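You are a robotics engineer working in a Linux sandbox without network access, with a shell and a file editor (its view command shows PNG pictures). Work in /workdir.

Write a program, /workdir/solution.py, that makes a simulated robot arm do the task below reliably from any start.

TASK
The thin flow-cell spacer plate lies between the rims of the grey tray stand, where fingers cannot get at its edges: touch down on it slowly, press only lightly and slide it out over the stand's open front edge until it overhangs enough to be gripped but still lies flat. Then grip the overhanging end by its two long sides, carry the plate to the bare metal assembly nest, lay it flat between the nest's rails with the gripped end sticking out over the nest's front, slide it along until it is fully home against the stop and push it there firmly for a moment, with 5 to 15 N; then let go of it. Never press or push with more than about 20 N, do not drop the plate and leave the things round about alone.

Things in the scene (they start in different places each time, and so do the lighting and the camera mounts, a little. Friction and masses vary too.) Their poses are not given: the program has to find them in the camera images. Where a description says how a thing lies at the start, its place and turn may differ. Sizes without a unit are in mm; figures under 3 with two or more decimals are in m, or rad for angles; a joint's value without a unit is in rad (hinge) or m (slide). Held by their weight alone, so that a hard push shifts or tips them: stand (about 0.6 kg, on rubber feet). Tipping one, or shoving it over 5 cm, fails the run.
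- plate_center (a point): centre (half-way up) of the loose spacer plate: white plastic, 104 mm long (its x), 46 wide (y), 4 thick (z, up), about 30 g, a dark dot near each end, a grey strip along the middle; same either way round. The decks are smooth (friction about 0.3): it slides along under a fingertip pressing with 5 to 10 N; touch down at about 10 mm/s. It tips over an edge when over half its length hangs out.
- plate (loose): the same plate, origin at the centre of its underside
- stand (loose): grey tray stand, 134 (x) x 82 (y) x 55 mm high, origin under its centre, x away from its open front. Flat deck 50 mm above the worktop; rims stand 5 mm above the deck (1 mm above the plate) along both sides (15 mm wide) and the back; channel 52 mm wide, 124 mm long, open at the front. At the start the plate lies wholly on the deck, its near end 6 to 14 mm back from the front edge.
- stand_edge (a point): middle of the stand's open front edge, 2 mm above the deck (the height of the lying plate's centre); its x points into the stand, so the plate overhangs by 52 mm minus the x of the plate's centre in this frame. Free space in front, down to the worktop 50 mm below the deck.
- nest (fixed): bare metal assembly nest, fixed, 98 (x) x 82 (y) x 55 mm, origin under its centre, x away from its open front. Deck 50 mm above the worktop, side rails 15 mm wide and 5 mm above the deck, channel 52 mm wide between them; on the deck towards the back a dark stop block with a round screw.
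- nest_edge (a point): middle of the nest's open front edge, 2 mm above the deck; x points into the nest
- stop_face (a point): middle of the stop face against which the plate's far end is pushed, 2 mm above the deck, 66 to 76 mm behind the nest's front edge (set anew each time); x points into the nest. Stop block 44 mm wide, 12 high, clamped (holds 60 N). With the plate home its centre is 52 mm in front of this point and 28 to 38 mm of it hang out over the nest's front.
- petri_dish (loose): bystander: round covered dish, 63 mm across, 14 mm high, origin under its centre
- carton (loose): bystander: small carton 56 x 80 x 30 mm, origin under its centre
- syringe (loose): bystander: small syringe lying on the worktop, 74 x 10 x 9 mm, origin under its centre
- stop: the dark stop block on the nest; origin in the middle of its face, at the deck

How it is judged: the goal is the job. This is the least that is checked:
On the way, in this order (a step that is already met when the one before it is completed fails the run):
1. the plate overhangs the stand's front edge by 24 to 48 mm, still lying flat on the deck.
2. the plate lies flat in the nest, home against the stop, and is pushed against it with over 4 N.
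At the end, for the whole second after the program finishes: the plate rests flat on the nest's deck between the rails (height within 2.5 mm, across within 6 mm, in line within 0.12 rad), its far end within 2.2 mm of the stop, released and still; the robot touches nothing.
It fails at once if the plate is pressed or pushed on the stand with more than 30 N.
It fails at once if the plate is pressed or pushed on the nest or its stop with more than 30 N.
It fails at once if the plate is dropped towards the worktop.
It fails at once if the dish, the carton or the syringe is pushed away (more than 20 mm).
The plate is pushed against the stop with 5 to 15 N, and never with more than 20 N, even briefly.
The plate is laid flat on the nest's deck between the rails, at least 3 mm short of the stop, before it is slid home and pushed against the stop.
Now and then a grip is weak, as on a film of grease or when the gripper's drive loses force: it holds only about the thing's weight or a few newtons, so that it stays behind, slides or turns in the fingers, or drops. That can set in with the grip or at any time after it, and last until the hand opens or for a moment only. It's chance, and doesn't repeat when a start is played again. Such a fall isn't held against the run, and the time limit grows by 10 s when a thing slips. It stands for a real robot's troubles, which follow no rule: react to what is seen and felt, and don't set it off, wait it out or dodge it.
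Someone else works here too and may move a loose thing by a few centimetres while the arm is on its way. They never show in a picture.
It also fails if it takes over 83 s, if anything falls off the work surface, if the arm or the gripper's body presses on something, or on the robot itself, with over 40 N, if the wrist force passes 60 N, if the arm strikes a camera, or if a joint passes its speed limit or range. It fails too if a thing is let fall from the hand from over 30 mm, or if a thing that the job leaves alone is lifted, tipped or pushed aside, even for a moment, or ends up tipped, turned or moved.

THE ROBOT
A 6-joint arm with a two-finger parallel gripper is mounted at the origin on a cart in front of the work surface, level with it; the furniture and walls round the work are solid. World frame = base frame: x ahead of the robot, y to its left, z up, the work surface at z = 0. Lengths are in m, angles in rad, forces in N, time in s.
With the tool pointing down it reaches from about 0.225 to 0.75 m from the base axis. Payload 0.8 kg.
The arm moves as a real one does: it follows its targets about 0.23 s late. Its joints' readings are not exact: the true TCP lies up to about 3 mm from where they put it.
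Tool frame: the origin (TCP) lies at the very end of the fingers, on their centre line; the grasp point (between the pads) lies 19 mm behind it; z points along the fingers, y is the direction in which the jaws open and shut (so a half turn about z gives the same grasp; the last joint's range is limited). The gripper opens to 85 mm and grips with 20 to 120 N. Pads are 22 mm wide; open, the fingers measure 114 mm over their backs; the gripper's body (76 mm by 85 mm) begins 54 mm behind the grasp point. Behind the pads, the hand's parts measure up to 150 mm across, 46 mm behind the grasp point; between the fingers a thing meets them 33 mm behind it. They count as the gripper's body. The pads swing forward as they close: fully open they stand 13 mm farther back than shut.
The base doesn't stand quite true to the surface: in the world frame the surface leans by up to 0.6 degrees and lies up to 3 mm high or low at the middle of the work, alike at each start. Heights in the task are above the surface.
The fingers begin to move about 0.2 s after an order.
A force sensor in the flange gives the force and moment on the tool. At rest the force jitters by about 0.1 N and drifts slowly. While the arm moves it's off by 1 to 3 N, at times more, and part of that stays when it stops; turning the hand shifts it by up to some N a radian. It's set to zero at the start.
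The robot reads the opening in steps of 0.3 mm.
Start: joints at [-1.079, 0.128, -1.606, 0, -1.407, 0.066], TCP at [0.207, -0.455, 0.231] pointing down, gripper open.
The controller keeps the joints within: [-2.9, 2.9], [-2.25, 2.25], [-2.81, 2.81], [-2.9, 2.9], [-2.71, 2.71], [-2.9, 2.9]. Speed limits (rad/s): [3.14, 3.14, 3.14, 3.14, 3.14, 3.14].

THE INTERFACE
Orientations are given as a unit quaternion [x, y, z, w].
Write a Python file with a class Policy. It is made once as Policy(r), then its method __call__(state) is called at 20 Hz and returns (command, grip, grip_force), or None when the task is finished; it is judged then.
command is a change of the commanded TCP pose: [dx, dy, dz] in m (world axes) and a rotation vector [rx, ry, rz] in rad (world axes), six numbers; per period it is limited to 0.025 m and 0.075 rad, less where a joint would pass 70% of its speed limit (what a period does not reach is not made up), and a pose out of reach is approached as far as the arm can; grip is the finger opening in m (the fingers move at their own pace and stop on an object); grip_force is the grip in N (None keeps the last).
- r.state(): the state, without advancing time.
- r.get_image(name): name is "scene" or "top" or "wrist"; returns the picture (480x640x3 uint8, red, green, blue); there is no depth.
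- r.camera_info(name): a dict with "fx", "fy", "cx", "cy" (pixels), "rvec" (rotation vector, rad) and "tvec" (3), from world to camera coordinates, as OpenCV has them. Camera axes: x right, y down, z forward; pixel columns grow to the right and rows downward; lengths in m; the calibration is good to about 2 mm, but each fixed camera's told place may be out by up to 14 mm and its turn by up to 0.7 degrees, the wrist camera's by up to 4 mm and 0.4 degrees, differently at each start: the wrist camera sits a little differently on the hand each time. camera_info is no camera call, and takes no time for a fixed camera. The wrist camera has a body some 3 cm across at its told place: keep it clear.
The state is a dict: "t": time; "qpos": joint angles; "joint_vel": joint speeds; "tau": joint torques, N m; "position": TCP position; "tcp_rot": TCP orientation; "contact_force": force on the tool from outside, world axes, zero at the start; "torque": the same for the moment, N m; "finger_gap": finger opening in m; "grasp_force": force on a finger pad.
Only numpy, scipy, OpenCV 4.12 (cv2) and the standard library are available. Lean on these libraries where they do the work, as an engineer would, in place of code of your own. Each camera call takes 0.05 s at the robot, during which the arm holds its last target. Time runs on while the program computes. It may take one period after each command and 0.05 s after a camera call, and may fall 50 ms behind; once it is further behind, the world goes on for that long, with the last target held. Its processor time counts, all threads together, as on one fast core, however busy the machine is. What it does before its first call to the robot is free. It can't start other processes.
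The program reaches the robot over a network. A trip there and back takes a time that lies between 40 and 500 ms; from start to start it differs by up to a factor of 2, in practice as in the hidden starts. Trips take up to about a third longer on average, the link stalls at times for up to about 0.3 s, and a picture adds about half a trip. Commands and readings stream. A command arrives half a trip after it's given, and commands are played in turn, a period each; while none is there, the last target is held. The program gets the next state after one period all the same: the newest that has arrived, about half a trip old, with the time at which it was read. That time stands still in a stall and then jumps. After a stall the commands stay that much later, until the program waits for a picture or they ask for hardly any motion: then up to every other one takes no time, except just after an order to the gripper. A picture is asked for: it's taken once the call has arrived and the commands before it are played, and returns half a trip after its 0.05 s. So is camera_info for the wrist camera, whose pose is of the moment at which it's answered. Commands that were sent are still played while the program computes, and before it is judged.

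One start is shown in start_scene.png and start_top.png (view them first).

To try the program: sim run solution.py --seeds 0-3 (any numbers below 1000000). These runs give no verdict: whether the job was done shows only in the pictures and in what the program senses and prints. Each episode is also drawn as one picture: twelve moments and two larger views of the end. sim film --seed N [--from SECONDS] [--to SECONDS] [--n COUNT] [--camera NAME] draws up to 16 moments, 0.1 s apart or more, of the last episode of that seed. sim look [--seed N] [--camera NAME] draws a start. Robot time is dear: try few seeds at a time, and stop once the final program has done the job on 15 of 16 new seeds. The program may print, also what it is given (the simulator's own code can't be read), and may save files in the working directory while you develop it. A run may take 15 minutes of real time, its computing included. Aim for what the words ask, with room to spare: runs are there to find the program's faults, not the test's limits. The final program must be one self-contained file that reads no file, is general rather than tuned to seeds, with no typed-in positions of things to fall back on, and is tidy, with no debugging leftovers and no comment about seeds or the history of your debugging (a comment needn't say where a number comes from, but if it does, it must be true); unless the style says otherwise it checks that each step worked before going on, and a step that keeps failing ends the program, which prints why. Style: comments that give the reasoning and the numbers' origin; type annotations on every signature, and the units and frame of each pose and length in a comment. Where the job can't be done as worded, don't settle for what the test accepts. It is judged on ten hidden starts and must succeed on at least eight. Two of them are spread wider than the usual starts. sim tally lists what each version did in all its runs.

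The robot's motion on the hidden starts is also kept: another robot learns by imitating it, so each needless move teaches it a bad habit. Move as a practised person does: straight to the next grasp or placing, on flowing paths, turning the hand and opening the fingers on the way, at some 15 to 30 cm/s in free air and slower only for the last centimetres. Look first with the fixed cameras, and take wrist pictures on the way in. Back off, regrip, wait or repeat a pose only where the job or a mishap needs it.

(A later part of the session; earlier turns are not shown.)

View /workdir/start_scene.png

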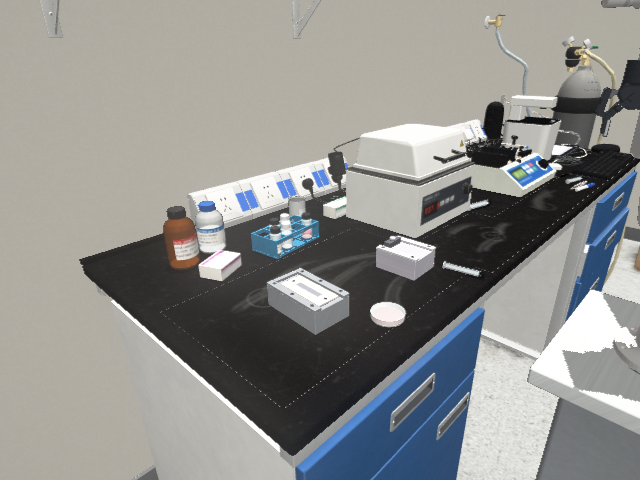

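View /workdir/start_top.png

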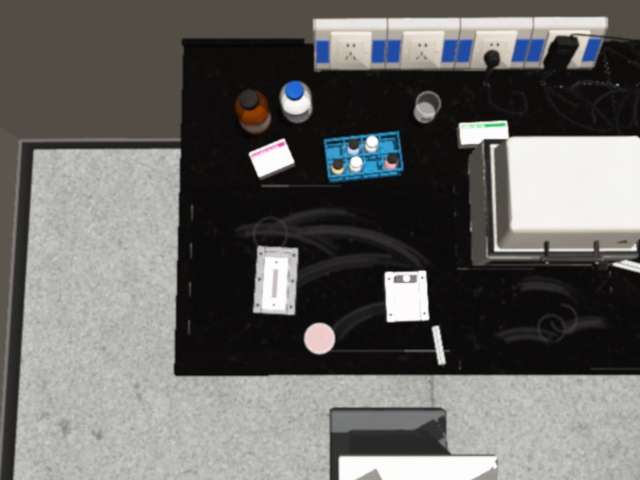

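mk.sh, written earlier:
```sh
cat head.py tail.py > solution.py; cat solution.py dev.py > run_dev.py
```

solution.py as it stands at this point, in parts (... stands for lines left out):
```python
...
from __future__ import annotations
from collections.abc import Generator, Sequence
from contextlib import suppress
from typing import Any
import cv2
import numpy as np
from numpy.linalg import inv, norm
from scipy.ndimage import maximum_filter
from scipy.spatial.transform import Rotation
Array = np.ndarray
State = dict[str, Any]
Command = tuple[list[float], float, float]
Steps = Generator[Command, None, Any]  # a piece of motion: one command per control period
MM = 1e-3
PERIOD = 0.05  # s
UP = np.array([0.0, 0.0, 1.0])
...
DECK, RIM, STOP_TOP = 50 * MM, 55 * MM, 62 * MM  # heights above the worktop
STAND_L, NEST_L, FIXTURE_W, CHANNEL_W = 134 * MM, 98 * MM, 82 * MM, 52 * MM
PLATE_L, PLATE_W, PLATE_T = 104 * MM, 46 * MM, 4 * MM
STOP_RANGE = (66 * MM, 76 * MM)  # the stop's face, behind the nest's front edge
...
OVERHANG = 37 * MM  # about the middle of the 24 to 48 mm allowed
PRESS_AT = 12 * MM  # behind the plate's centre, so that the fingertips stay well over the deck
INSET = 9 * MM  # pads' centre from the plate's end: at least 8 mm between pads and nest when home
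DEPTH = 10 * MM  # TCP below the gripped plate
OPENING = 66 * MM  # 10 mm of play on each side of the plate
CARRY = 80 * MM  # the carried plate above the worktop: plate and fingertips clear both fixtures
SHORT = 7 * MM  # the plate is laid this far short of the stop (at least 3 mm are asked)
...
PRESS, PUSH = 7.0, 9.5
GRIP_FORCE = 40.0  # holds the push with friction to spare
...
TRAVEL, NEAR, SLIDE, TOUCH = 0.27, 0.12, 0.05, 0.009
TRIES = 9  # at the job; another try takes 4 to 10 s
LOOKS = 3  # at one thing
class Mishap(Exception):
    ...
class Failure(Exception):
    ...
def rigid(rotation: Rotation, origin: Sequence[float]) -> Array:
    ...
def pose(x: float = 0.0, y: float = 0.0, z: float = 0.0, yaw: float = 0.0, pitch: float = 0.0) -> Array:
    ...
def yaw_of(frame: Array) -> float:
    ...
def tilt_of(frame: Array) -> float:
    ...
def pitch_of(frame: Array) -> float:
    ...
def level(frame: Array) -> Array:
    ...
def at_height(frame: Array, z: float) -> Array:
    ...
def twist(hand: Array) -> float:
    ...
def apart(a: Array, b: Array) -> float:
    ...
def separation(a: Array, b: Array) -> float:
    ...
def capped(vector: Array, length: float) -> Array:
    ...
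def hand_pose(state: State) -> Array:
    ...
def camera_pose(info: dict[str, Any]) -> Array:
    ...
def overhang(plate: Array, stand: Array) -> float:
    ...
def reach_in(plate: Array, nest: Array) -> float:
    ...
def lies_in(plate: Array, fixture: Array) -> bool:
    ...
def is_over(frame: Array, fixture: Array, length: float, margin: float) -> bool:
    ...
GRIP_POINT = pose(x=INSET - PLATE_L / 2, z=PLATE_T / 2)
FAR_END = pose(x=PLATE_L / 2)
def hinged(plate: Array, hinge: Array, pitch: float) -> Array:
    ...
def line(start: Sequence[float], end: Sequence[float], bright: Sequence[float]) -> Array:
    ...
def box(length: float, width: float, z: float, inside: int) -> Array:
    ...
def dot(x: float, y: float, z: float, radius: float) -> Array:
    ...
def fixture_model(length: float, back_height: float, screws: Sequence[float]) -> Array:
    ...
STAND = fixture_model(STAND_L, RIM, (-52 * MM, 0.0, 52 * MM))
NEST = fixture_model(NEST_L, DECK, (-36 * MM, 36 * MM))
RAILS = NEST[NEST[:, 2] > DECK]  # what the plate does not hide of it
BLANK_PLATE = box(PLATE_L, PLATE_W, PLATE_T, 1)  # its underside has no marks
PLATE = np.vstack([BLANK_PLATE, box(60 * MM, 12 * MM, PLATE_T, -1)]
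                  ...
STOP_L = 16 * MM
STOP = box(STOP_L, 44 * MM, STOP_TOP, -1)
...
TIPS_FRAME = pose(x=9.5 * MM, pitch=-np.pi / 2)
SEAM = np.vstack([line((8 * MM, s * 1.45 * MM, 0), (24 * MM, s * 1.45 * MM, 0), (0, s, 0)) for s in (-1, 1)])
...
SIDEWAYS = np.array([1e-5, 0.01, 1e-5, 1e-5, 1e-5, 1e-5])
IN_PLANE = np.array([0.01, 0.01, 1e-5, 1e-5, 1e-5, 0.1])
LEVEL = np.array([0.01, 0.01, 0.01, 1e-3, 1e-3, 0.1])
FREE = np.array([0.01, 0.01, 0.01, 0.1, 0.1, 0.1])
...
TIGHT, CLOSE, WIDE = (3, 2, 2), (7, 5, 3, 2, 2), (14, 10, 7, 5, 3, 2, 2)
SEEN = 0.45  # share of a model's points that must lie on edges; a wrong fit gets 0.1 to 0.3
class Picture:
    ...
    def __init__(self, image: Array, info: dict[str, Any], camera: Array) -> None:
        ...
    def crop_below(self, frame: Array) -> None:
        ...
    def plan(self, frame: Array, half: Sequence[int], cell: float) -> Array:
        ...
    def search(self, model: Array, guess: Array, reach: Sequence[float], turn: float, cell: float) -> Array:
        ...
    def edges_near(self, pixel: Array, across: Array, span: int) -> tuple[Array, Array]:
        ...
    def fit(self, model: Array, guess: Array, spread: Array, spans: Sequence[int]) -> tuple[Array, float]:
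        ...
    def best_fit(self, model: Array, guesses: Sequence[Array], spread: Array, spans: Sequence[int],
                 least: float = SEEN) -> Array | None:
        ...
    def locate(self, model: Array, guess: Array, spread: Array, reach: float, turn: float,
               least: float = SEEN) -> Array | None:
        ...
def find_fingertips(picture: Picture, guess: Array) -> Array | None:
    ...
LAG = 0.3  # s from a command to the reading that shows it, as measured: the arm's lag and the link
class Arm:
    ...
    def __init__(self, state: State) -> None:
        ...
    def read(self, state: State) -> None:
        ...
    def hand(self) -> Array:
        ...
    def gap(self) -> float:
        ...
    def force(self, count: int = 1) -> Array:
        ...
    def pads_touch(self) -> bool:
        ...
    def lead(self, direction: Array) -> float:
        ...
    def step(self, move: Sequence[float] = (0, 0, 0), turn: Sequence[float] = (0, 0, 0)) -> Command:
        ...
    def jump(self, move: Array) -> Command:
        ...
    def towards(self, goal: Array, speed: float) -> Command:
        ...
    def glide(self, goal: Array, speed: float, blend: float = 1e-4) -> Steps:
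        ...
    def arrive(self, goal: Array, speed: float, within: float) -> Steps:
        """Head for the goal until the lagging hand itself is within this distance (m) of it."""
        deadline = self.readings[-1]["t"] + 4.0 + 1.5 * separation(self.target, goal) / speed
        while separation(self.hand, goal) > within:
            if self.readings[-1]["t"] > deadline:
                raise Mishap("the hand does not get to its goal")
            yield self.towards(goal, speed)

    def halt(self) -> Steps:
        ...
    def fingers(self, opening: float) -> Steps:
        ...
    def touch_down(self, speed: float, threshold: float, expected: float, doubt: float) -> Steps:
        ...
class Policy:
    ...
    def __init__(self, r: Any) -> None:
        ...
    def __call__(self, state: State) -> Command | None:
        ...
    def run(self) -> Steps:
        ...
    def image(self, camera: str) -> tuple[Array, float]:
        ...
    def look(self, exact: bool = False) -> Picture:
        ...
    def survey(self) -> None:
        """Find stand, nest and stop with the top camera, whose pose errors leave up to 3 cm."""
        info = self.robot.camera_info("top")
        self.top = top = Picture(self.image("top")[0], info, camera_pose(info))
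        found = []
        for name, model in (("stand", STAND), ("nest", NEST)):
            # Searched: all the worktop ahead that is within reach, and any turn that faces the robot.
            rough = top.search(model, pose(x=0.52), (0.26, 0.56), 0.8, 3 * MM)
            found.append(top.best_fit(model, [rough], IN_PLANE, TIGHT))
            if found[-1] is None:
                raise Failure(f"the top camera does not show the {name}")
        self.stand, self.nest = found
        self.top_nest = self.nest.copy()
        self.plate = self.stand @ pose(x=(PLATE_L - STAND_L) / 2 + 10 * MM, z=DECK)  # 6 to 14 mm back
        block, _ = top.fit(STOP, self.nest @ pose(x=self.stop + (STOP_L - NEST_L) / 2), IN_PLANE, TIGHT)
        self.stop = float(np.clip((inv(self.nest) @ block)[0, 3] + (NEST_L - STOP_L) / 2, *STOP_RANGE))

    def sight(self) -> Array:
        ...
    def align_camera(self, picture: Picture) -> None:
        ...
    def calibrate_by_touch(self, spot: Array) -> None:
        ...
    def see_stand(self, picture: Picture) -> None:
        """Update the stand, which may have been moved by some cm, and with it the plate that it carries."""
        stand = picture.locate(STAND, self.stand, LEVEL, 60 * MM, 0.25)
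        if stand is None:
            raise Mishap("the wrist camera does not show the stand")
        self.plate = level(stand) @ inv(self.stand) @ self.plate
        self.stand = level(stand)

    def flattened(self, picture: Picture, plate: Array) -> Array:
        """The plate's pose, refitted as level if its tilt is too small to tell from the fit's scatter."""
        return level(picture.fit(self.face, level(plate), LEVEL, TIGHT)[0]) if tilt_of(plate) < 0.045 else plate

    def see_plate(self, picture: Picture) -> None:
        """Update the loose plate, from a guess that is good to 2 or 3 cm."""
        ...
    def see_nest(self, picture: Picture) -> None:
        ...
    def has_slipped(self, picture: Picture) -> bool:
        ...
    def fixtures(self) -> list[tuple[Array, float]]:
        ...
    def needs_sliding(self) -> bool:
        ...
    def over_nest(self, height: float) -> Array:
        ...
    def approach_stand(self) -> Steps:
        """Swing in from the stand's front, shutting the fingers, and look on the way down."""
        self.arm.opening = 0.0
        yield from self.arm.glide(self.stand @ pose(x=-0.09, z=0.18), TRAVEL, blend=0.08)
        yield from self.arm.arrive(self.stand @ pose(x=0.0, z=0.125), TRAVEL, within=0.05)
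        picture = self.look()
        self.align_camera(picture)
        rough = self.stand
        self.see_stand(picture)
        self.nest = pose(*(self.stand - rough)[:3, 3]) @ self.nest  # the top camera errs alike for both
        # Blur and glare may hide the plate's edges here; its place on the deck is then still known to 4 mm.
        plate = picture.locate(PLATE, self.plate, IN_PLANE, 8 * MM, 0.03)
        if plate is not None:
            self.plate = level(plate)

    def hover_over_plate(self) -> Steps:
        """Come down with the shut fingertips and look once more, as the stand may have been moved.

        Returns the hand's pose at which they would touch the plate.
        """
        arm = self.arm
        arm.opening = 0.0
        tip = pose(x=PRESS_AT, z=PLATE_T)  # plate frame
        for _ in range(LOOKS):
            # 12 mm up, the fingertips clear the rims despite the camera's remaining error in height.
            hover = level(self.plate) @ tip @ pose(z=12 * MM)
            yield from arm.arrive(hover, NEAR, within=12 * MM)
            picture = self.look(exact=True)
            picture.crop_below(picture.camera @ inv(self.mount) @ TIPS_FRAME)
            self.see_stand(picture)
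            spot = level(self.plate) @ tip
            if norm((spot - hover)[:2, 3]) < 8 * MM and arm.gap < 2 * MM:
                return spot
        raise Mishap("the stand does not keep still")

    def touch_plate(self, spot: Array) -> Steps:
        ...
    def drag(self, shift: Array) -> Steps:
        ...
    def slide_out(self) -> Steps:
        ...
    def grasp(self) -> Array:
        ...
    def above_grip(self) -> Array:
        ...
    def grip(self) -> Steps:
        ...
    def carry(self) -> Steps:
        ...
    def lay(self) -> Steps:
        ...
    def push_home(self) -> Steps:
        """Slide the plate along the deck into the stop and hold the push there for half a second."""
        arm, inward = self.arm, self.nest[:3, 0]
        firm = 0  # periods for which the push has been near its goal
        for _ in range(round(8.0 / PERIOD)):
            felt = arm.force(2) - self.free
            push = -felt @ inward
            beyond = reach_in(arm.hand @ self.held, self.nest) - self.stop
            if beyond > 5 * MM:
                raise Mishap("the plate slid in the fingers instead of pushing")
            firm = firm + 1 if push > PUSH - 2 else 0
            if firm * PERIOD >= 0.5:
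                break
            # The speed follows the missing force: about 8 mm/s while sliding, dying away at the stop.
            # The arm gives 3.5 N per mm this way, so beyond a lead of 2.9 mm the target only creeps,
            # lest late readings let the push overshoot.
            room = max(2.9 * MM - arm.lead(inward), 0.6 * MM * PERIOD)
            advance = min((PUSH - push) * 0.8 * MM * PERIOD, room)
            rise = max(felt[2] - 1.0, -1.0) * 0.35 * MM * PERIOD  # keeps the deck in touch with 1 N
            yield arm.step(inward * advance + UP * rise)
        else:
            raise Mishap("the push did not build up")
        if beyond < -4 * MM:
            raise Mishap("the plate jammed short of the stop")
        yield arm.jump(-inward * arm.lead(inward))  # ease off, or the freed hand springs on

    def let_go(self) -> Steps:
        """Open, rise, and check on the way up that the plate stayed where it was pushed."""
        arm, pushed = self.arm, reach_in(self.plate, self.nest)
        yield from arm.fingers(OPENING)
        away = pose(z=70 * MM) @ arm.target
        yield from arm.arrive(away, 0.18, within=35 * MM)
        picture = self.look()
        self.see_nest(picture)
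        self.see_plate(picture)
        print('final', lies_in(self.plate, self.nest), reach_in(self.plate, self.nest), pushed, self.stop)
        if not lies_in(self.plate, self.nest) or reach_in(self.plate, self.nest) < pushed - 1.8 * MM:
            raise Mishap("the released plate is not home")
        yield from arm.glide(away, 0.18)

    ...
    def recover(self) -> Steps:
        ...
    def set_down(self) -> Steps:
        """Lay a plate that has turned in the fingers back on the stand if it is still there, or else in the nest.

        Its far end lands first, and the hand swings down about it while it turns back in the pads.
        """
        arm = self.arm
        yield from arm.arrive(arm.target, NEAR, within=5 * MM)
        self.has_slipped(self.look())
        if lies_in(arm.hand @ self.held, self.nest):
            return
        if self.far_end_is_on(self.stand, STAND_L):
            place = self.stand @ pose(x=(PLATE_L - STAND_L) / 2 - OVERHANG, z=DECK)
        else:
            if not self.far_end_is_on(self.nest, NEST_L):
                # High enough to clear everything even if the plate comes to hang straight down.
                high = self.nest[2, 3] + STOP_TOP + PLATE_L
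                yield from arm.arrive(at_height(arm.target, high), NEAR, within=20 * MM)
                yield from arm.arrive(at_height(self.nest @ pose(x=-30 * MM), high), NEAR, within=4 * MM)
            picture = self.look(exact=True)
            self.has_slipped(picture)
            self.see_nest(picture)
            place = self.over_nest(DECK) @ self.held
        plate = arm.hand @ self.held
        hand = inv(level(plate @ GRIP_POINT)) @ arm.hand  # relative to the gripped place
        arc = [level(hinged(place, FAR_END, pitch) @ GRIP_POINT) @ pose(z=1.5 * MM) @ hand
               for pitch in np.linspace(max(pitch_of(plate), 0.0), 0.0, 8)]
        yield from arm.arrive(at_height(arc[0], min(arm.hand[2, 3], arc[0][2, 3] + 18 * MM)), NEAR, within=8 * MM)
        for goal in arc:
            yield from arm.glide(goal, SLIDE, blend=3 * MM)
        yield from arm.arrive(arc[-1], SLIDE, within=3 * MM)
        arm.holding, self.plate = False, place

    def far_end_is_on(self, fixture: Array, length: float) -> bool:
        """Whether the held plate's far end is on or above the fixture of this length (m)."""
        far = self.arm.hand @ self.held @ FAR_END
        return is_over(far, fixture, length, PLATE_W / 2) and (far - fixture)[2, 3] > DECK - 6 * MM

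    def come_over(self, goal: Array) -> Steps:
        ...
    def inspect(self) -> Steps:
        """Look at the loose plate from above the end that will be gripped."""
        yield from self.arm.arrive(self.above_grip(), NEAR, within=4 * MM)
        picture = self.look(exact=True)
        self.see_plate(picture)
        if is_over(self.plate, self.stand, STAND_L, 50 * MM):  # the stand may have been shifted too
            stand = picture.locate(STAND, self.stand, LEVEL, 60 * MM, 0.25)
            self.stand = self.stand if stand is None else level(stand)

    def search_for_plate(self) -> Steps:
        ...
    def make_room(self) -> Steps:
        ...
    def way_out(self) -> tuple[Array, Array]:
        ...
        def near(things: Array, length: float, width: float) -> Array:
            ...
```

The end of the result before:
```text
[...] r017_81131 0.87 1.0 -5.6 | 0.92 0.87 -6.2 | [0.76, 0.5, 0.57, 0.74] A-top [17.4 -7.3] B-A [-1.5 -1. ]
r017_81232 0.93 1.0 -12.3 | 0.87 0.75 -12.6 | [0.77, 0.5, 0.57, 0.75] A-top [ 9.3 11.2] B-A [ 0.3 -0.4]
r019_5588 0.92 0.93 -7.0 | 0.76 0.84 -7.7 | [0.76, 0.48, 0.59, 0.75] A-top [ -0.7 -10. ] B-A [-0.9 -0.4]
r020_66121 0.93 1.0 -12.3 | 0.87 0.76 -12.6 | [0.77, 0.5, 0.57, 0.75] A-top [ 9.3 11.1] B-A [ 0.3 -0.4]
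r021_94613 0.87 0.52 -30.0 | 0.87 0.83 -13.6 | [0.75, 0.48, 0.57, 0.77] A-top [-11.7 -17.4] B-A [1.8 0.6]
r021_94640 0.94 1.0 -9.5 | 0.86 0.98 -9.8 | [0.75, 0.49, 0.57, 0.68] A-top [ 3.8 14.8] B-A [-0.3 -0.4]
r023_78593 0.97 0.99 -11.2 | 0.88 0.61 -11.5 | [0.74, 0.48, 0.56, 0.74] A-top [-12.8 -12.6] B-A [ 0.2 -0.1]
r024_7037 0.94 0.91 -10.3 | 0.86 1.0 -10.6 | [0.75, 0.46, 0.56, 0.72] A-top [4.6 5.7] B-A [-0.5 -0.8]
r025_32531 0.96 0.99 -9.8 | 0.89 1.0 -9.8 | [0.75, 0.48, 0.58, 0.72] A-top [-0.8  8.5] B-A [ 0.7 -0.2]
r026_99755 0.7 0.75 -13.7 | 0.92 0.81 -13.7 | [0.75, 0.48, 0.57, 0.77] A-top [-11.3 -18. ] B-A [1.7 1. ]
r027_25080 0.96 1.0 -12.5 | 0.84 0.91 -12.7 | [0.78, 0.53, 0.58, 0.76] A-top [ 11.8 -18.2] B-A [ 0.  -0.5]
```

```bash
cd /workdir; python3 - <<'E'
def sub(s,a,b):
    assert s.count(a)==1,(s.count(a),a); return s.replace(a,b)
h=open('head.py').read(); t=open('tail.py').read()
a=t.index("        # Blur and glare may hide"); b=t.index("    def hover_over_plate")
t=t[:a]+"\n"+t[b:]
t=sub(t,'''        self.align_camera(picture)
        rough = self.stand
''','''        self.align_camera(picture)
        rough = self.stand
''')
t=sub(t,'''            picture.crop_below(picture.camera @ inv(self.mount) @ TIPS_FRAME)
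            self.see_stand(picture)
''','''            self.see_stand(picture)
            self.see_plate_on_deck(picture)
''')
t=sub(t,'''        stand = picture.locate(STAND, self.stand, LEVEL, 60 * MM, 0.25)
        if stand is None:
''','''        if self.arm.gap < 5 * MM:  # shut fingers hide its near part
            picture.crop_below(picture.camera @ inv(self.mount) @ TIPS_FRAME)
        stand = picture.locate(STAND, self.stand, LEVEL, 60 * MM, 0.25)
        if stand is None:
''')
t=sub(t,'''    def flattened(''','''    def see_plate_on_deck(self, picture: Picture) -> None:
        """Update the plate along the stand's channel. If glare hides it, its place is still known to 4 mm."""
        if lies_in(self.plate, self.stand):
            guess = at_height(level(self.plate), self.stand[2, 3] + DECK)
            searched = picture.search(self.face, guess, (45 * MM, 4 * MM), 0.03, 1.5 * MM)
            plate = picture.best_fit(self.face, (searched, guess), IN_PLANE, CLOSE, least=0.55)
            self.plate = guess if plate is None else level(plate)

    def flattened(''')
t=sub(t,"top.best_fit(model, [rough], IN_PLANE, TIGHT)","top.best_fit(model, [rough], IN_PLANE, TIGHT, least=0.35)")
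t=sub(t,'''                raise Mishap("the hand does not get to its goal")''','''                self.target = self.hand  # the controller drops what is out of reach
                raise Mishap("the hand does not get to its goal")''')
t=sub(t,'''            beyond = reach_in(arm.hand @ self.held, self.nest) - self.stop
            if beyond > 5 * MM:
''','''            reach = reach_in(arm.hand @ self.held, self.nest)
            if reach > min(self.stop + 8 * MM, STOP_RANGE[1] + 3 * MM):  # the pads are still 5 mm off the nest
''')
t=sub(t,"if beyond < -4 * MM:","if reach < self.stop - 4.5 * MM:")
t=sub(t,'''        print('final', lies_in(self.plate, self.nest), reach_in(self.plate, self.nest), pushed, self.stop)
''','')
a=t.index("        plate = arm.hand @ self.held\n        hand = inv(level"); b=t.index("    def far_end_is_on")
t=t[:a]+'''        if pitch_of(arm.hand @ self.held) > 0.4:
            # It also shifts in the pads as it turns, so it is looked at again when nearly flat.
            yield from self.swing_down(place, 0.25)
            self.has_slipped(self.look())
        yield from self.swing_down(place, 0.0)
        arm.holding, self.plate = False, place

    def swing_down(self, place: Array, pitch: float) -> Steps:
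        """Land the held plate's far end as for this pose, and lower its gripped end until it dips by pitch (rad)."""
        arm, plate = self.arm, self.arm.hand @ self.held
        hand = inv(level(plate @ GRIP_POINT)) @ arm.hand  # relative to the gripped place
        arc = [level(hinged(place, FAR_END, angle) @ GRIP_POINT) @ pose(z=1.5 * MM) @ hand
               for angle in np.linspace(max(pitch_of(plate), 0.0), pitch, 8)]
        yield from arm.arrive(at_height(arc[0], min(arm.hand[2, 3], arc[0][2, 3] + 18 * MM)), NEAR, within=8 * MM)
        for goal in arc:
            yield from arm.glide(goal, SLIDE, blend=3 * MM)
        yield from arm.arrive(arc[-1], SLIDE, within=3 * MM)

'''+t[b:]
open('head.py','w').write(h); open('tail.py','w').write(t)
E
sh mk.sh; awk 'length>120{print FILENAME": "FNR}' solution.py; cat solution.py | sed -n '1,150p'
```

```bash
cd /workdir; sed -n '/^class Policy/,/def recover/p' solution.py
```

```text
solution.py: 760
"""Slide the spacer plate out of its tray stand, carry it to the nest and push it home.

The top camera finds stand and nest roughly; wrist pictures on the way in fix them and the plate to
a fraction of a millimetre by fitting their edges; every contact is made by feel.

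Units are m, rad, N and s. A pose is a 4x4 matrix, in the world frame unless its comment says
otherwise. The frames, all with z up:
  stand, nest  origin under the centre, x away from the open front
  plate        origin in the middle of the underside, x away from the end that is gripped
  hand         the tool frame turned half round its x: origin at the TCP, x towards the wrist camera
"""
from __future__ import annotations

from collections.abc import Generator, Sequence
from contextlib import suppress
from typing import Any

import cv2
import numpy as np
from numpy.linalg import inv, norm
from scipy.ndimage import maximum_filter
from scipy.spatial.transform import Rotation

Array = np.ndarray
State = dict[str, Any]
Command = tuple[list[float], float, float]
Steps = Generator[Command, None, Any]  # a piece of motion: one command per control period

MM = 1e-3
PERIOD = 0.05  # s
UP = np.array([0.0, 0.0, 1.0])

# Sizes from the task description, m.
DECK, RIM, STOP_TOP = 50 * MM, 55 * MM, 62 * MM  # heights above the worktop
STAND_L, NEST_L, FIXTURE_W, CHANNEL_W = 134 * MM, 98 * MM, 82 * MM, 52 * MM
PLATE_L, PLATE_W, PLATE_T = 104 * MM, 46 * MM, 4 * MM
STOP_RANGE = (66 * MM, 76 * MM)  # the stop's face, behind the nest's front edge

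# Lengths chosen for the job, m.
OVERHANG = 37 * MM  # about the middle of the 24 to 48 mm allowed
PRESS_AT = 12 * MM  # behind the plate's centre, so that the fingertips stay well over the deck
INSET = 9 * MM  # pads' centre from the plate's end: at least 8 mm between pads and nest when home
DEPTH = 10 * MM  # TCP below the gripped plate
OPENING = 66 * MM  # 10 mm of play on each side of the plate
CARRY = 80 * MM  # the carried plate above the worktop: plate and fingertips clear both fixtures
SHORT = 7 * MM  # the plate is laid this far short of the stop (at least 3 mm are asked)

# Forces, N: the middle of the ranges asked for, as the sensor may be off by 1 to 3 N.
PRESS, PUSH = 7.0, 9.5
GRIP_FORCE = 40.0  # holds the push with friction to spare

# Speeds, m/s.
TRAVEL, NEAR, SLIDE, TOUCH = 0.27, 0.12, 0.05, 0.009

TRIES = 9  # at the job; another try takes 4 to 10 s
LOOKS = 3  # at one thing


class Mishap(Exception):
    """A step did not work, but may on another try."""


class Failure(Exception):
    """The job cannot go on."""


# ---------------------------------------------------------------------------------------- geometry

def rigid(rotation: Rotation, origin: Sequence[float]) -> Array:
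    """The pose with this orientation and origin (m)."""
    matrix = np.eye(4)
    matrix[:3, :3], matrix[:3, 3] = rotation.as_matrix(), origin
    return matrix


def pose(x: float = 0.0, y: float = 0.0, z: float = 0.0, yaw: float = 0.0, pitch: float = 0.0) -> Array:
    """A pose from m and rad; positive pitch dips the x axis."""
    return rigid(Rotation.from_euler("ZY", [yaw, pitch]), (x, y, z))


def yaw_of(frame: Array) -> float:
    """Heading of the frame's x axis about z, rad; read from its y axis, so any pitch is allowed."""
    return float(np.arctan2(-frame[0, 1], frame[1, 1]))


def tilt_of(frame: Array) -> float:
    """Angle between the frame's z axis and its parent's, rad."""
    return float(np.arccos(np.clip(frame[2, 2], -1, 1)))


def pitch_of(frame: Array) -> float:
    """How far the frame's x axis dips, rad."""
    return float(np.arctan2(-frame[2, 0], frame[2, 2]))


def level(frame: Array) -> Array:
    """The frame with its tilt taken out."""
    return pose(*frame[:3, 3], yaw_of(frame))


def at_height(frame: Array, z: float) -> Array:
    """The frame moved straight up or down to this height, m."""
    return pose(z=z - frame[2, 3]) @ frame


def twist(hand: Array) -> float:
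    """How far the last joint is from its middle at this upright hand pose, rad."""
    return abs(yaw_of(pose(yaw=-np.arctan2(hand[1, 3], hand[0, 3])) @ hand))


def apart(a: Array, b: Array) -> float:
    """Distance between two poses' origins, m."""
    return float(norm(a[:3, 3] - b[:3, 3]))


def separation(a: Array, b: Array) -> float:
    """How far one hand pose is from another, m; a turn counts as the way it moves the held plate's far end."""
    return max(apart(a, b), PLATE_L * float(Rotation.from_matrix(a[:3, :3].T @ b[:3, :3]).magnitude()))


def capped(vector: Array, length: float) -> Array:
    """The vector, shortened to this length if it is longer."""
    return vector * min(1.0, length / max(norm(vector), 1e-12))


def hand_pose(state: State) -> Array:
    """The hand's pose as the joints report it."""
    return rigid(Rotation.from_quat(state["tcp_rot"]) * Rotation.from_rotvec([np.pi, 0, 0]), state["position"])


def camera_pose(info: dict[str, Any]) -> Array:
    """A camera's told pose."""
    return inv(rigid(Rotation.from_rotvec(info["rvec"]), info["tvec"]))


def overhang(plate: Array, stand: Array) -> float:
    """How far the plate sticks out over the stand's front edge, m."""
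    return float((PLATE_L - STAND_L) / 2 - (inv(stand) @ plate)[0, 3])


def reach_in(plate: Array, nest: Array) -> float:
    """How far the plate's far end is behind the nest's front edge, m."""
    return float((PLATE_L + NEST_L) / 2 + (inv(nest) @ plate)[0, 3])


def lies_in(plate: Array, fixture: Array) -> bool:
    """Whether the plate lies flat in the fixture's channel (a side up on a rim tilts it by 0.1 rad)."""
    seat = inv(fixture) @ plate
    return bool(abs(seat[0, 3]) < STAND_L / 2 and abs(seat[1, 3]) < 4.5 * MM
                and abs(seat[2, 3] - DECK) < 3 * MM and tilt_of(seat) < 0.08 and abs(yaw_of(seat)) < 0.12)
```

```text
class Policy:
    """Runs the job as one sequence of steps, a command per call."""

    def __init__(self, r: Any) -> None:
        self.robot = r
        self.arm = Arm(r.state())
        self.wrist = r.camera_info("wrist")
        self.mount = inv(self.arm.hand) @ camera_pose(self.wrist)  # the camera in the hand's frame
        self.picture_time = np.inf  # the quickest wrist picture so far, s
        self.stand = self.nest = self.plate = np.eye(4)  # as last seen
        self.top: Picture  # the top camera's picture of the start
        self.top_nest = np.eye(4)  # the nest as that picture has it
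        self.face = PLATE  # the model of the plate's upper side
        self.held = np.eye(4)  # the gripped plate in the hand's frame
        self.stop = float(np.mean(STOP_RANGE))  # the stop's face behind the nest's front edge, m
        self.free = np.zeros(3)  # the force sensor's last reading out of contact, N in world axes
        self.steps = self.run()

    def __call__(self, state: State) -> Command | None:
        self.arm.read(state)
        if self.arm.holding:
            self.plate = self.arm.hand @ self.held
        return next(self.steps, None)

    def run(self) -> Steps:
        """Do the job; after a mishap find the plate again and go on from wherever it lies."""
        try:
            self.survey()
            for attempt in range(TRIES):
                try:
                    yield from self.recover() if attempt else self.approach_stand()
                    if self.needs_sliding():
                        yield from self.slide_out()
                    yield from self.grip()
                    if not lies_in(self.plate, self.nest):
                        yield from self.carry()
                        yield from self.lay()
                    yield from self.push_home()
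                    yield from self.let_go()
                    print("The plate is home.")
                    return
                except Mishap as mishap:
                    print(f"Try {attempt + 1}: {mishap}.")
            raise Failure(f"{TRIES} tries have failed")
        except Failure as failure:
            print(f"Giving up: {failure}.")

    # Seeing

    def image(self, camera: str) -> tuple[Array, float]:
        """A camera's image and the time (s) that getting it took."""
        asked = self.robot.state()["t"]
        image = self.robot.get_image(camera)
        self.arm.read(self.robot.state())
        took = max(self.arm.readings[-1]["t"] - asked, 0.05)
        self.picture_time = min(self.picture_time, took)
        return image, took

    def look(self, exact: bool = False) -> Picture:
        """A wrist picture, posed where the moving hand was when it was taken.

        If the link stalled, that moment is in doubt; an exact picture is then taken again.
        """
        for _ in range(LOOKS):
            image, took = self.image("wrist")
            recent = self.arm.readings[-3:]
            times = np.array([state["t"] for state in recent]) - recent[-1]["t"]
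            course = np.polyfit(times, [state["position"] for state in recent], 2)
            # A picture costs 0.05 s and 1.5 trips; the reading after it is 0.05 s and half a trip younger.
            age = 0.05 + (self.picture_time - 0.05) / 3
            latest, earliest = (np.polyval(course, -age - delay) for delay in (0.0, took - self.picture_time))
            if not exact or norm(latest - earliest) < 2.5 * MM:
                break
        hand = self.arm.hand
        hand[:3, 3] = latest
        return Picture(image, self.wrist, hand @ self.mount)

    def survey(self) -> None:
        """Find stand, nest and stop with the top camera, whose pose errors leave up to 3 cm."""
        info = self.robot.camera_info("top")
        self.top = top = Picture(self.image("top")[0], info, camera_pose(info))
        found = []
        for name, model in (("stand", STAND), ("nest", NEST)):
            # Searched: all the worktop ahead that is within reach, and any turn that faces the robot.
            rough = top.search(model, pose(x=0.52), (0.26, 0.56), 0.8, 3 * MM)
            found.append(top.best_fit(model, [rough], IN_PLANE, TIGHT, least=0.35))
            if found[-1] is None:
                raise Failure(f"the top camera does not show the {name}")
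        self.stand, self.nest = found
        self.top_nest = self.nest.copy()
        self.plate = self.stand @ pose(x=(PLATE_L - STAND_L) / 2 + 10 * MM, z=DECK)  # 6 to 14 mm back
        block, _ = top.fit(STOP, self.nest @ pose(x=self.stop + (STOP_L - NEST_L) / 2), IN_PLANE, TIGHT)
        self.stop = float(np.clip((inv(self.nest) @ block)[0, 3] + (NEST_L - STOP_L) / 2, *STOP_RANGE))

    def sight(self) -> Array:
        """Unit vector from the wrist camera to the fingertips, in the hand's frame."""
        way = (TIPS_FRAME - self.mount)[:3, 3]
        return way / norm(way)

    def align_camera(self, picture: Picture) -> None:
        """Correct the wrist camera's told place, up to 4 mm out, across its line of sight to the shut fingertips."""
        hand = picture.camera @ inv(self.mount)
        tips = find_fingertips(picture, hand @ TIPS_FRAME)
        if tips is not None:  # otherwise the told place has to do
            error, sight = (inv(hand) @ tips - TIPS_FRAME)[:3, 3], self.sight()
            self.mount[:3, 3] -= error - (error @ sight) * sight
            picture.camera = hand @ self.mount

    def calibrate_by_touch(self, spot: Array) -> None:
        """Correct the camera along its line of sight: the fingertips have just met what it placed at spot."""
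        error = self.sight() * (self.arm.hand - spot)[2, 3] / self.sight()[2]  # m, in the hand's frame
        if norm(error) > 8 * MM:
            raise Mishap("touched something other than the plate")
        self.mount[:3, 3] += error
        correction = pose(*self.arm.hand[:3, :3] @ error)
        self.stand, self.plate = correction @ self.stand, correction @ self.plate
        self.nest[2, 3] = self.stand[2, 3]  # both are on the worktop

    def see_stand(self, picture: Picture) -> None:
        """Update the stand, which may have been moved by some cm, and with it the plate that it carries."""
        if self.arm.gap < 5 * MM:  # shut fingers hide its near part
            picture.crop_below(picture.camera @ inv(self.mount) @ TIPS_FRAME)
        stand = picture.locate(STAND, self.stand, LEVEL, 60 * MM, 0.25)
        if stand is None:
            raise Mishap("the wrist camera does not show the stand")
        self.plate = level(stand) @ inv(self.stand) @ self.plate
        self.stand = level(stand)

    def see_plate_on_deck(self, picture: Picture) -> None:
        """Update the plate along the stand's channel. If glare hides it, its place is still known to 4 mm."""
        if lies_in(self.plate, self.stand):
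            guess = at_height(level(self.plate), self.stand[2, 3] + DECK)
            searched = picture.search(self.face, guess, (45 * MM, 4 * MM), 0.03, 1.5 * MM)
            plate = picture.best_fit(self.face, (searched, guess), IN_PLANE, CLOSE, least=0.55)
            self.plate = guess if plate is None else level(plate)

    def flattened(self, picture: Picture, plate: Array) -> Array:
        """The plate's pose, refitted as level if its tilt is too small to tell from the fit's scatter."""
        return level(picture.fit(self.face, level(plate), LEVEL, TIGHT)[0]) if tilt_of(plate) < 0.045 else plate

    def see_plate(self, picture: Picture) -> None:
        """Update the loose plate, from a guess that is good to 2 or 3 cm."""
        plate = picture.locate(self.face, self.plate, FREE, 30 * MM, 0.2)
        if plate is None:
            raise Mishap("the wrist camera does not show the plate")
        self.plate = self.flattened(picture, plate)

    def see_nest(self, picture: Picture) -> None:
        """Update the nest; its rails show on both sides of the plate."""
        nest = picture.locate(RAILS, self.nest, LEVEL, 60 * MM, 0.06)
        if nest is None:
            raise Mishap("the wrist camera does not show the nest")
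        self.nest = level(nest)

    def has_slipped(self, picture: Picture) -> bool:
        """Update the plate's pose in the fingers and tell whether it has changed."""
        hand, before = picture.camera @ inv(self.mount), self.held
        plate, share = picture.fit(self.face, hand @ before, FREE, CLOSE)
        if share < 0.65:
            # Gripped by one end, a slipping plate swings down about the pads.
            swung = [hinged(hand @ before, GRIP_POINT, pitch) for pitch in np.arange(-0.16, 1.6, 0.08)]
            plate = picture.best_fit(self.face, [hand @ before, *swung], FREE, WIDE)
        if plate is not None:
            self.held = inv(hand) @ self.flattened(picture, plate)
        elif self.arm.pads_touch():  # felt but not seen: it hangs straight down, edge on to the camera
            self.held = hinged(before, GRIP_POINT, np.pi / 2 - pitch_of(before))
        else:
            self.arm.holding = False
            raise Mishap("the plate is gone from the fingers")
        return apart(self.held @ FAR_END, before @ FAR_END) > 5 * MM

    def fixtures(self) -> list[tuple[Array, float]]:
        """Stand and nest, each with its length (m)."""
        return [(self.stand, STAND_L), (self.nest, NEST_L)]

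    def needs_sliding(self) -> bool:
        """Whether the plate is on the stand with its overhang not well inside the 24 to 48 mm allowed."""
        on_stand = is_over(self.plate, self.stand, STAND_L, 0.0) and (self.plate - self.stand)[2, 3] > DECK / 2
        return on_stand and not 28 * MM < overhang(self.plate, self.stand) < 46 * MM

    def over_nest(self, height: float) -> Array:
        """The hand's pose that holds the plate level over its place in the nest, height (m) above the worktop."""
        return self.nest @ pose(x=self.stop - SHORT - (NEST_L + PLATE_L) / 2, z=height) @ inv(self.held)

    # The job's steps

    def approach_stand(self) -> Steps:
        """Swing in from the stand's front, shutting the fingers, and look on the way down."""
        self.arm.opening = 0.0
        yield from self.arm.glide(self.stand @ pose(x=-0.09, z=0.18), TRAVEL, blend=0.08)
        yield from self.arm.arrive(self.stand @ pose(x=0.0, z=0.125), TRAVEL, within=0.05)
        picture = self.look()
        self.align_camera(picture)
        rough = self.stand
        self.see_stand(picture)
        self.nest = pose(*(self.stand - rough)[:3, 3]) @ self.nest  # the top camera errs alike for both

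    def hover_over_plate(self) -> Steps:
        """Come down with the shut fingertips and look once more, as the stand may have been moved.

        Returns the hand's pose at which they would touch the plate.
        """
        arm = self.arm
        arm.opening = 0.0
        tip = pose(x=PRESS_AT, z=PLATE_T)  # plate frame
        for _ in range(LOOKS):
            # 12 mm up, the fingertips clear the rims despite the camera's remaining error in height.
            hover = level(self.plate) @ tip @ pose(z=12 * MM)
            yield from arm.arrive(hover, NEAR, within=12 * MM)
            picture = self.look(exact=True)
            self.see_stand(picture)
            self.see_plate_on_deck(picture)
            spot = level(self.plate) @ tip
            if norm((spot - hover)[:2, 3]) < 8 * MM and arm.gap < 2 * MM:
                return spot
        raise Mishap("the stand does not keep still")

    def touch_plate(self, spot: Array) -> Steps:
        """Touch down slowly at this hand pose, give or take 8 mm in height."""
        yield from self.arm.glide(spot @ pose(z=6 * MM), NEAR)
        self.free = yield from self.arm.touch_down(TOUCH, 2.0, spot[2, 3], 8 * MM)

    def drag(self, shift: Array) -> Steps:
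        """Draw the touched plate along by a level shift (m, world) under a light press, and lift off."""
        arm = self.arm
        hand_end, target_end = (pose(*shift) @ start for start in (arm.hand, arm.target))
        # Take back the lead that the lag left, except 0.8 mm: the arm gives about 7 N per mm.
        yield arm.jump(UP * (LAG * TOUCH - 0.8 * MM))
        for period in range(round((2.0 + norm(shift) / SLIDE) / PERIOD)):
            if apart(arm.hand, hand_end) < 5 * MM:  # it covers the rest before the lift takes effect
                break
            felt = arm.force(3) - self.free
            if norm(felt) > 17.0:  # N; sliding takes a third of the press
                raise Mishap("the plate does not slide freely")
            # The press eases by about 4 N as the plate gets going, so until then it is fed.
            excess = felt[2] - PRESS if period * PERIOD > 0.6 else -2.5
            speed = min(SLIDE, norm(arm.velocity[:2]) + 0.2 * PERIOD)
            along = capped((target_end - arm.target)[:3, 3] * (1, 1, 0), speed * PERIOD)
            yield arm.step(along + UP * max(excess, -5.0) * 0.25 * MM * PERIOD)
        self.plate = pose(*shift) @ self.plate
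        yield from arm.glide(pose(z=25 * MM) @ arm.target, NEAR, blend=15 * MM)

    def slide_out(self) -> Steps:
        """Draw the plate over the stand's front edge, then check it on the way to its end."""
        arm = self.arm
        spot = yield from self.hover_over_plate()
        yield from self.touch_plate(spot)
        if lies_in(self.plate, self.stand):
            self.calibrate_by_touch(spot)
        yield from self.drag(-self.stand[:3, 0] * (OVERHANG - overhang(self.plate, self.stand)))
        arm.opening = OPENING
        yield from arm.arrive(self.above_grip(), NEAR, within=14 * MM)
        picture = self.look(exact=True)
        self.see_stand(picture)
        self.see_plate(picture)
        if self.needs_sliding():
            raise Mishap(f"the plate overhangs by {overhang(self.plate, self.stand) / MM:.0f} mm")

    def grasp(self) -> Array:
        """The upright hand's pose for gripping the plate's end."""
        grasp = level(self.plate @ GRIP_POINT) @ pose(z=-DEPTH - PLATE_T / 2)
        # A plate that lies on the worktop is taken by the very tips, which at its width stand
        # 2.5 mm behind the TCP; they stay 1 mm above the worktop.
        lowest = min((self.plate @ pose(x=s * PLATE_L / 2))[2, 3] for s in (-1, 1))
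        if lowest < DECK / 2:
            grasp[2, 3] = max(grasp[2, 3], lowest - 1.5 * MM)
        return grasp

    def above_grip(self) -> Array:
        """The hand's pose from which the wrist camera has the whole plate in view before the grip."""
        return level(self.plate @ GRIP_POINT) @ pose(z=20 * MM)

    def grip(self) -> Steps:
        """Go down astride the plate's end and close on its long sides."""
        arm, grasp = self.arm, self.grasp()
        yield from arm.arrive(grasp, NEAR, within=12 * MM if self.plate[2, 3] - grasp[2, 3] > 8 * MM else 3 * MM)
        yield from arm.glide(grasp, NEAR)
        yield from arm.fingers(0.0)
        if abs(arm.gap - PLATE_W) > 4 * MM:
            raise Mishap("the fingers did not close on the plate's sides")
        arm.holding = True
        self.free = arm.force(10)  # most of these readings are from before the pads met the plate
        # Closing lines the plate up between the pads.
        held = inv(arm.hand) @ self.plate
        self.held = pose(held[0, 3], 0.0, held[2, 3], pitch=pitch_of(held))

    def carry(self) -> Steps:
        """Lift the plate and take it over the nest, checking the grip at the start, on the way and there."""
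        arm = self.arm
        lowest = min((self.plate @ pose(x=s * PLATE_L / 2))[2, 3] for s in (-1, 1))
        yield from arm.arrive(pose(z=self.stand[2, 3] + CARRY - lowest) @ arm.target, NEAR, within=22 * MM)
        if self.has_slipped(self.look()):
            raise Mishap("the plate slipped as it was lifted")
        yield from arm.glide(self.over_nest(CARRY), TRAVEL, blend=60 * MM)
        # After a small dip the hand can tilt to make up for it, as long as the far end clears the rails.
        if self.has_slipped(self.look()) and (inv(self.nest) @ arm.hand @ self.held @ FAR_END)[2, 3] < STOP_TOP + 4 * MM:
            raise Mishap("the plate swung down in the fingers")
        for _ in range(LOOKS):
            hover = self.over_nest(STOP_TOP + 8 * MM)
            yield from arm.arrive(hover, TRAVEL, within=6 * MM)
            picture = self.look(exact=True)
            slipped = self.has_slipped(picture)
            self.see_nest(picture)
            if slipped:
                raise Mishap("the plate slipped on its way to the nest")
            if apart(hover, self.over_nest(STOP_TOP + 8 * MM)) < 14 * MM:  # or the plate hid a rail
                return
        raise Mishap("cannot line up with the nest")

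    def lay(self) -> Steps:
        """Line the plate up above the rails and sink until the deck is felt."""
        arm, laid = self.arm, self.over_nest(DECK)
        yield from arm.arrive(self.over_nest(RIM + 1 * MM), NEAR, within=6 * MM)
        yield from arm.glide(self.over_nest(DECK + 1.5 * MM), 0.03)
        speed = 0.005  # m/s: gently, or the deck would lever the plate round in the pads
        self.free = yield from arm.touch_down(speed, 1.5, laid[2, 3], 4 * MM)
        if arm.hand[2, 3] > laid[2, 3] + 3 * MM:
            raise Mishap("the plate came down on a rail")
        yield arm.jump(UP * (LAG * speed + 0.3 * MM))

    def push_home(self) -> Steps:
        """Slide the plate along the deck into the stop and hold the push there for half a second."""
        arm, inward = self.arm, self.nest[:3, 0]
        firm = 0  # periods for which the push has been near its goal
        for _ in range(round(8.0 / PERIOD)):
            felt = arm.force(2) - self.free
            push = -felt @ inward
            reach = reach_in(arm.hand @ self.held, self.nest)
            if reach > min(self.stop + 8 * MM, STOP_RANGE[1] + 3 * MM):  # the pads are still 5 mm off the nest
                raise Mishap("the plate slid in the fingers instead of pushing")
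            firm = firm + 1 if push > PUSH - 2 else 0
            if firm * PERIOD >= 0.5:
                break
            # The speed follows the missing force: about 8 mm/s while sliding, dying away at the stop.
            # The arm gives 3.5 N per mm this way, so beyond a lead of 2.9 mm the target only creeps,
            # lest late readings let the push overshoot.
            room = max(2.9 * MM - arm.lead(inward), 0.6 * MM * PERIOD)
            advance = min((PUSH - push) * 0.8 * MM * PERIOD, room)
            rise = max(felt[2] - 1.0, -1.0) * 0.35 * MM * PERIOD  # keeps the deck in touch with 1 N
            yield arm.step(inward * advance + UP * rise)
        else:
            raise Mishap("the push did not build up")
        if reach < self.stop - 4.5 * MM:
            raise Mishap("the plate jammed short of the stop")
        yield arm.jump(-inward * arm.lead(inward))  # ease off, or the freed hand springs on

    def let_go(self) -> Steps:
        """Open, rise, and check on the way up that the plate stayed where it was pushed."""
        arm, pushed = self.arm, reach_in(self.plate, self.nest)
        yield from arm.fingers(OPENING)
        away = pose(z=70 * MM) @ arm.target
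        yield from arm.arrive(away, 0.18, within=35 * MM)
        picture = self.look()
        self.see_nest(picture)
        self.see_plate(picture)
        if not lies_in(self.plate, self.nest) or reach_in(self.plate, self.nest) < pushed - 1.8 * MM:
            raise Mishap("the released plate is not home")
        yield from arm.glide(away, 0.18)

    # After a mishap

    def recover(self) -> Steps:
```

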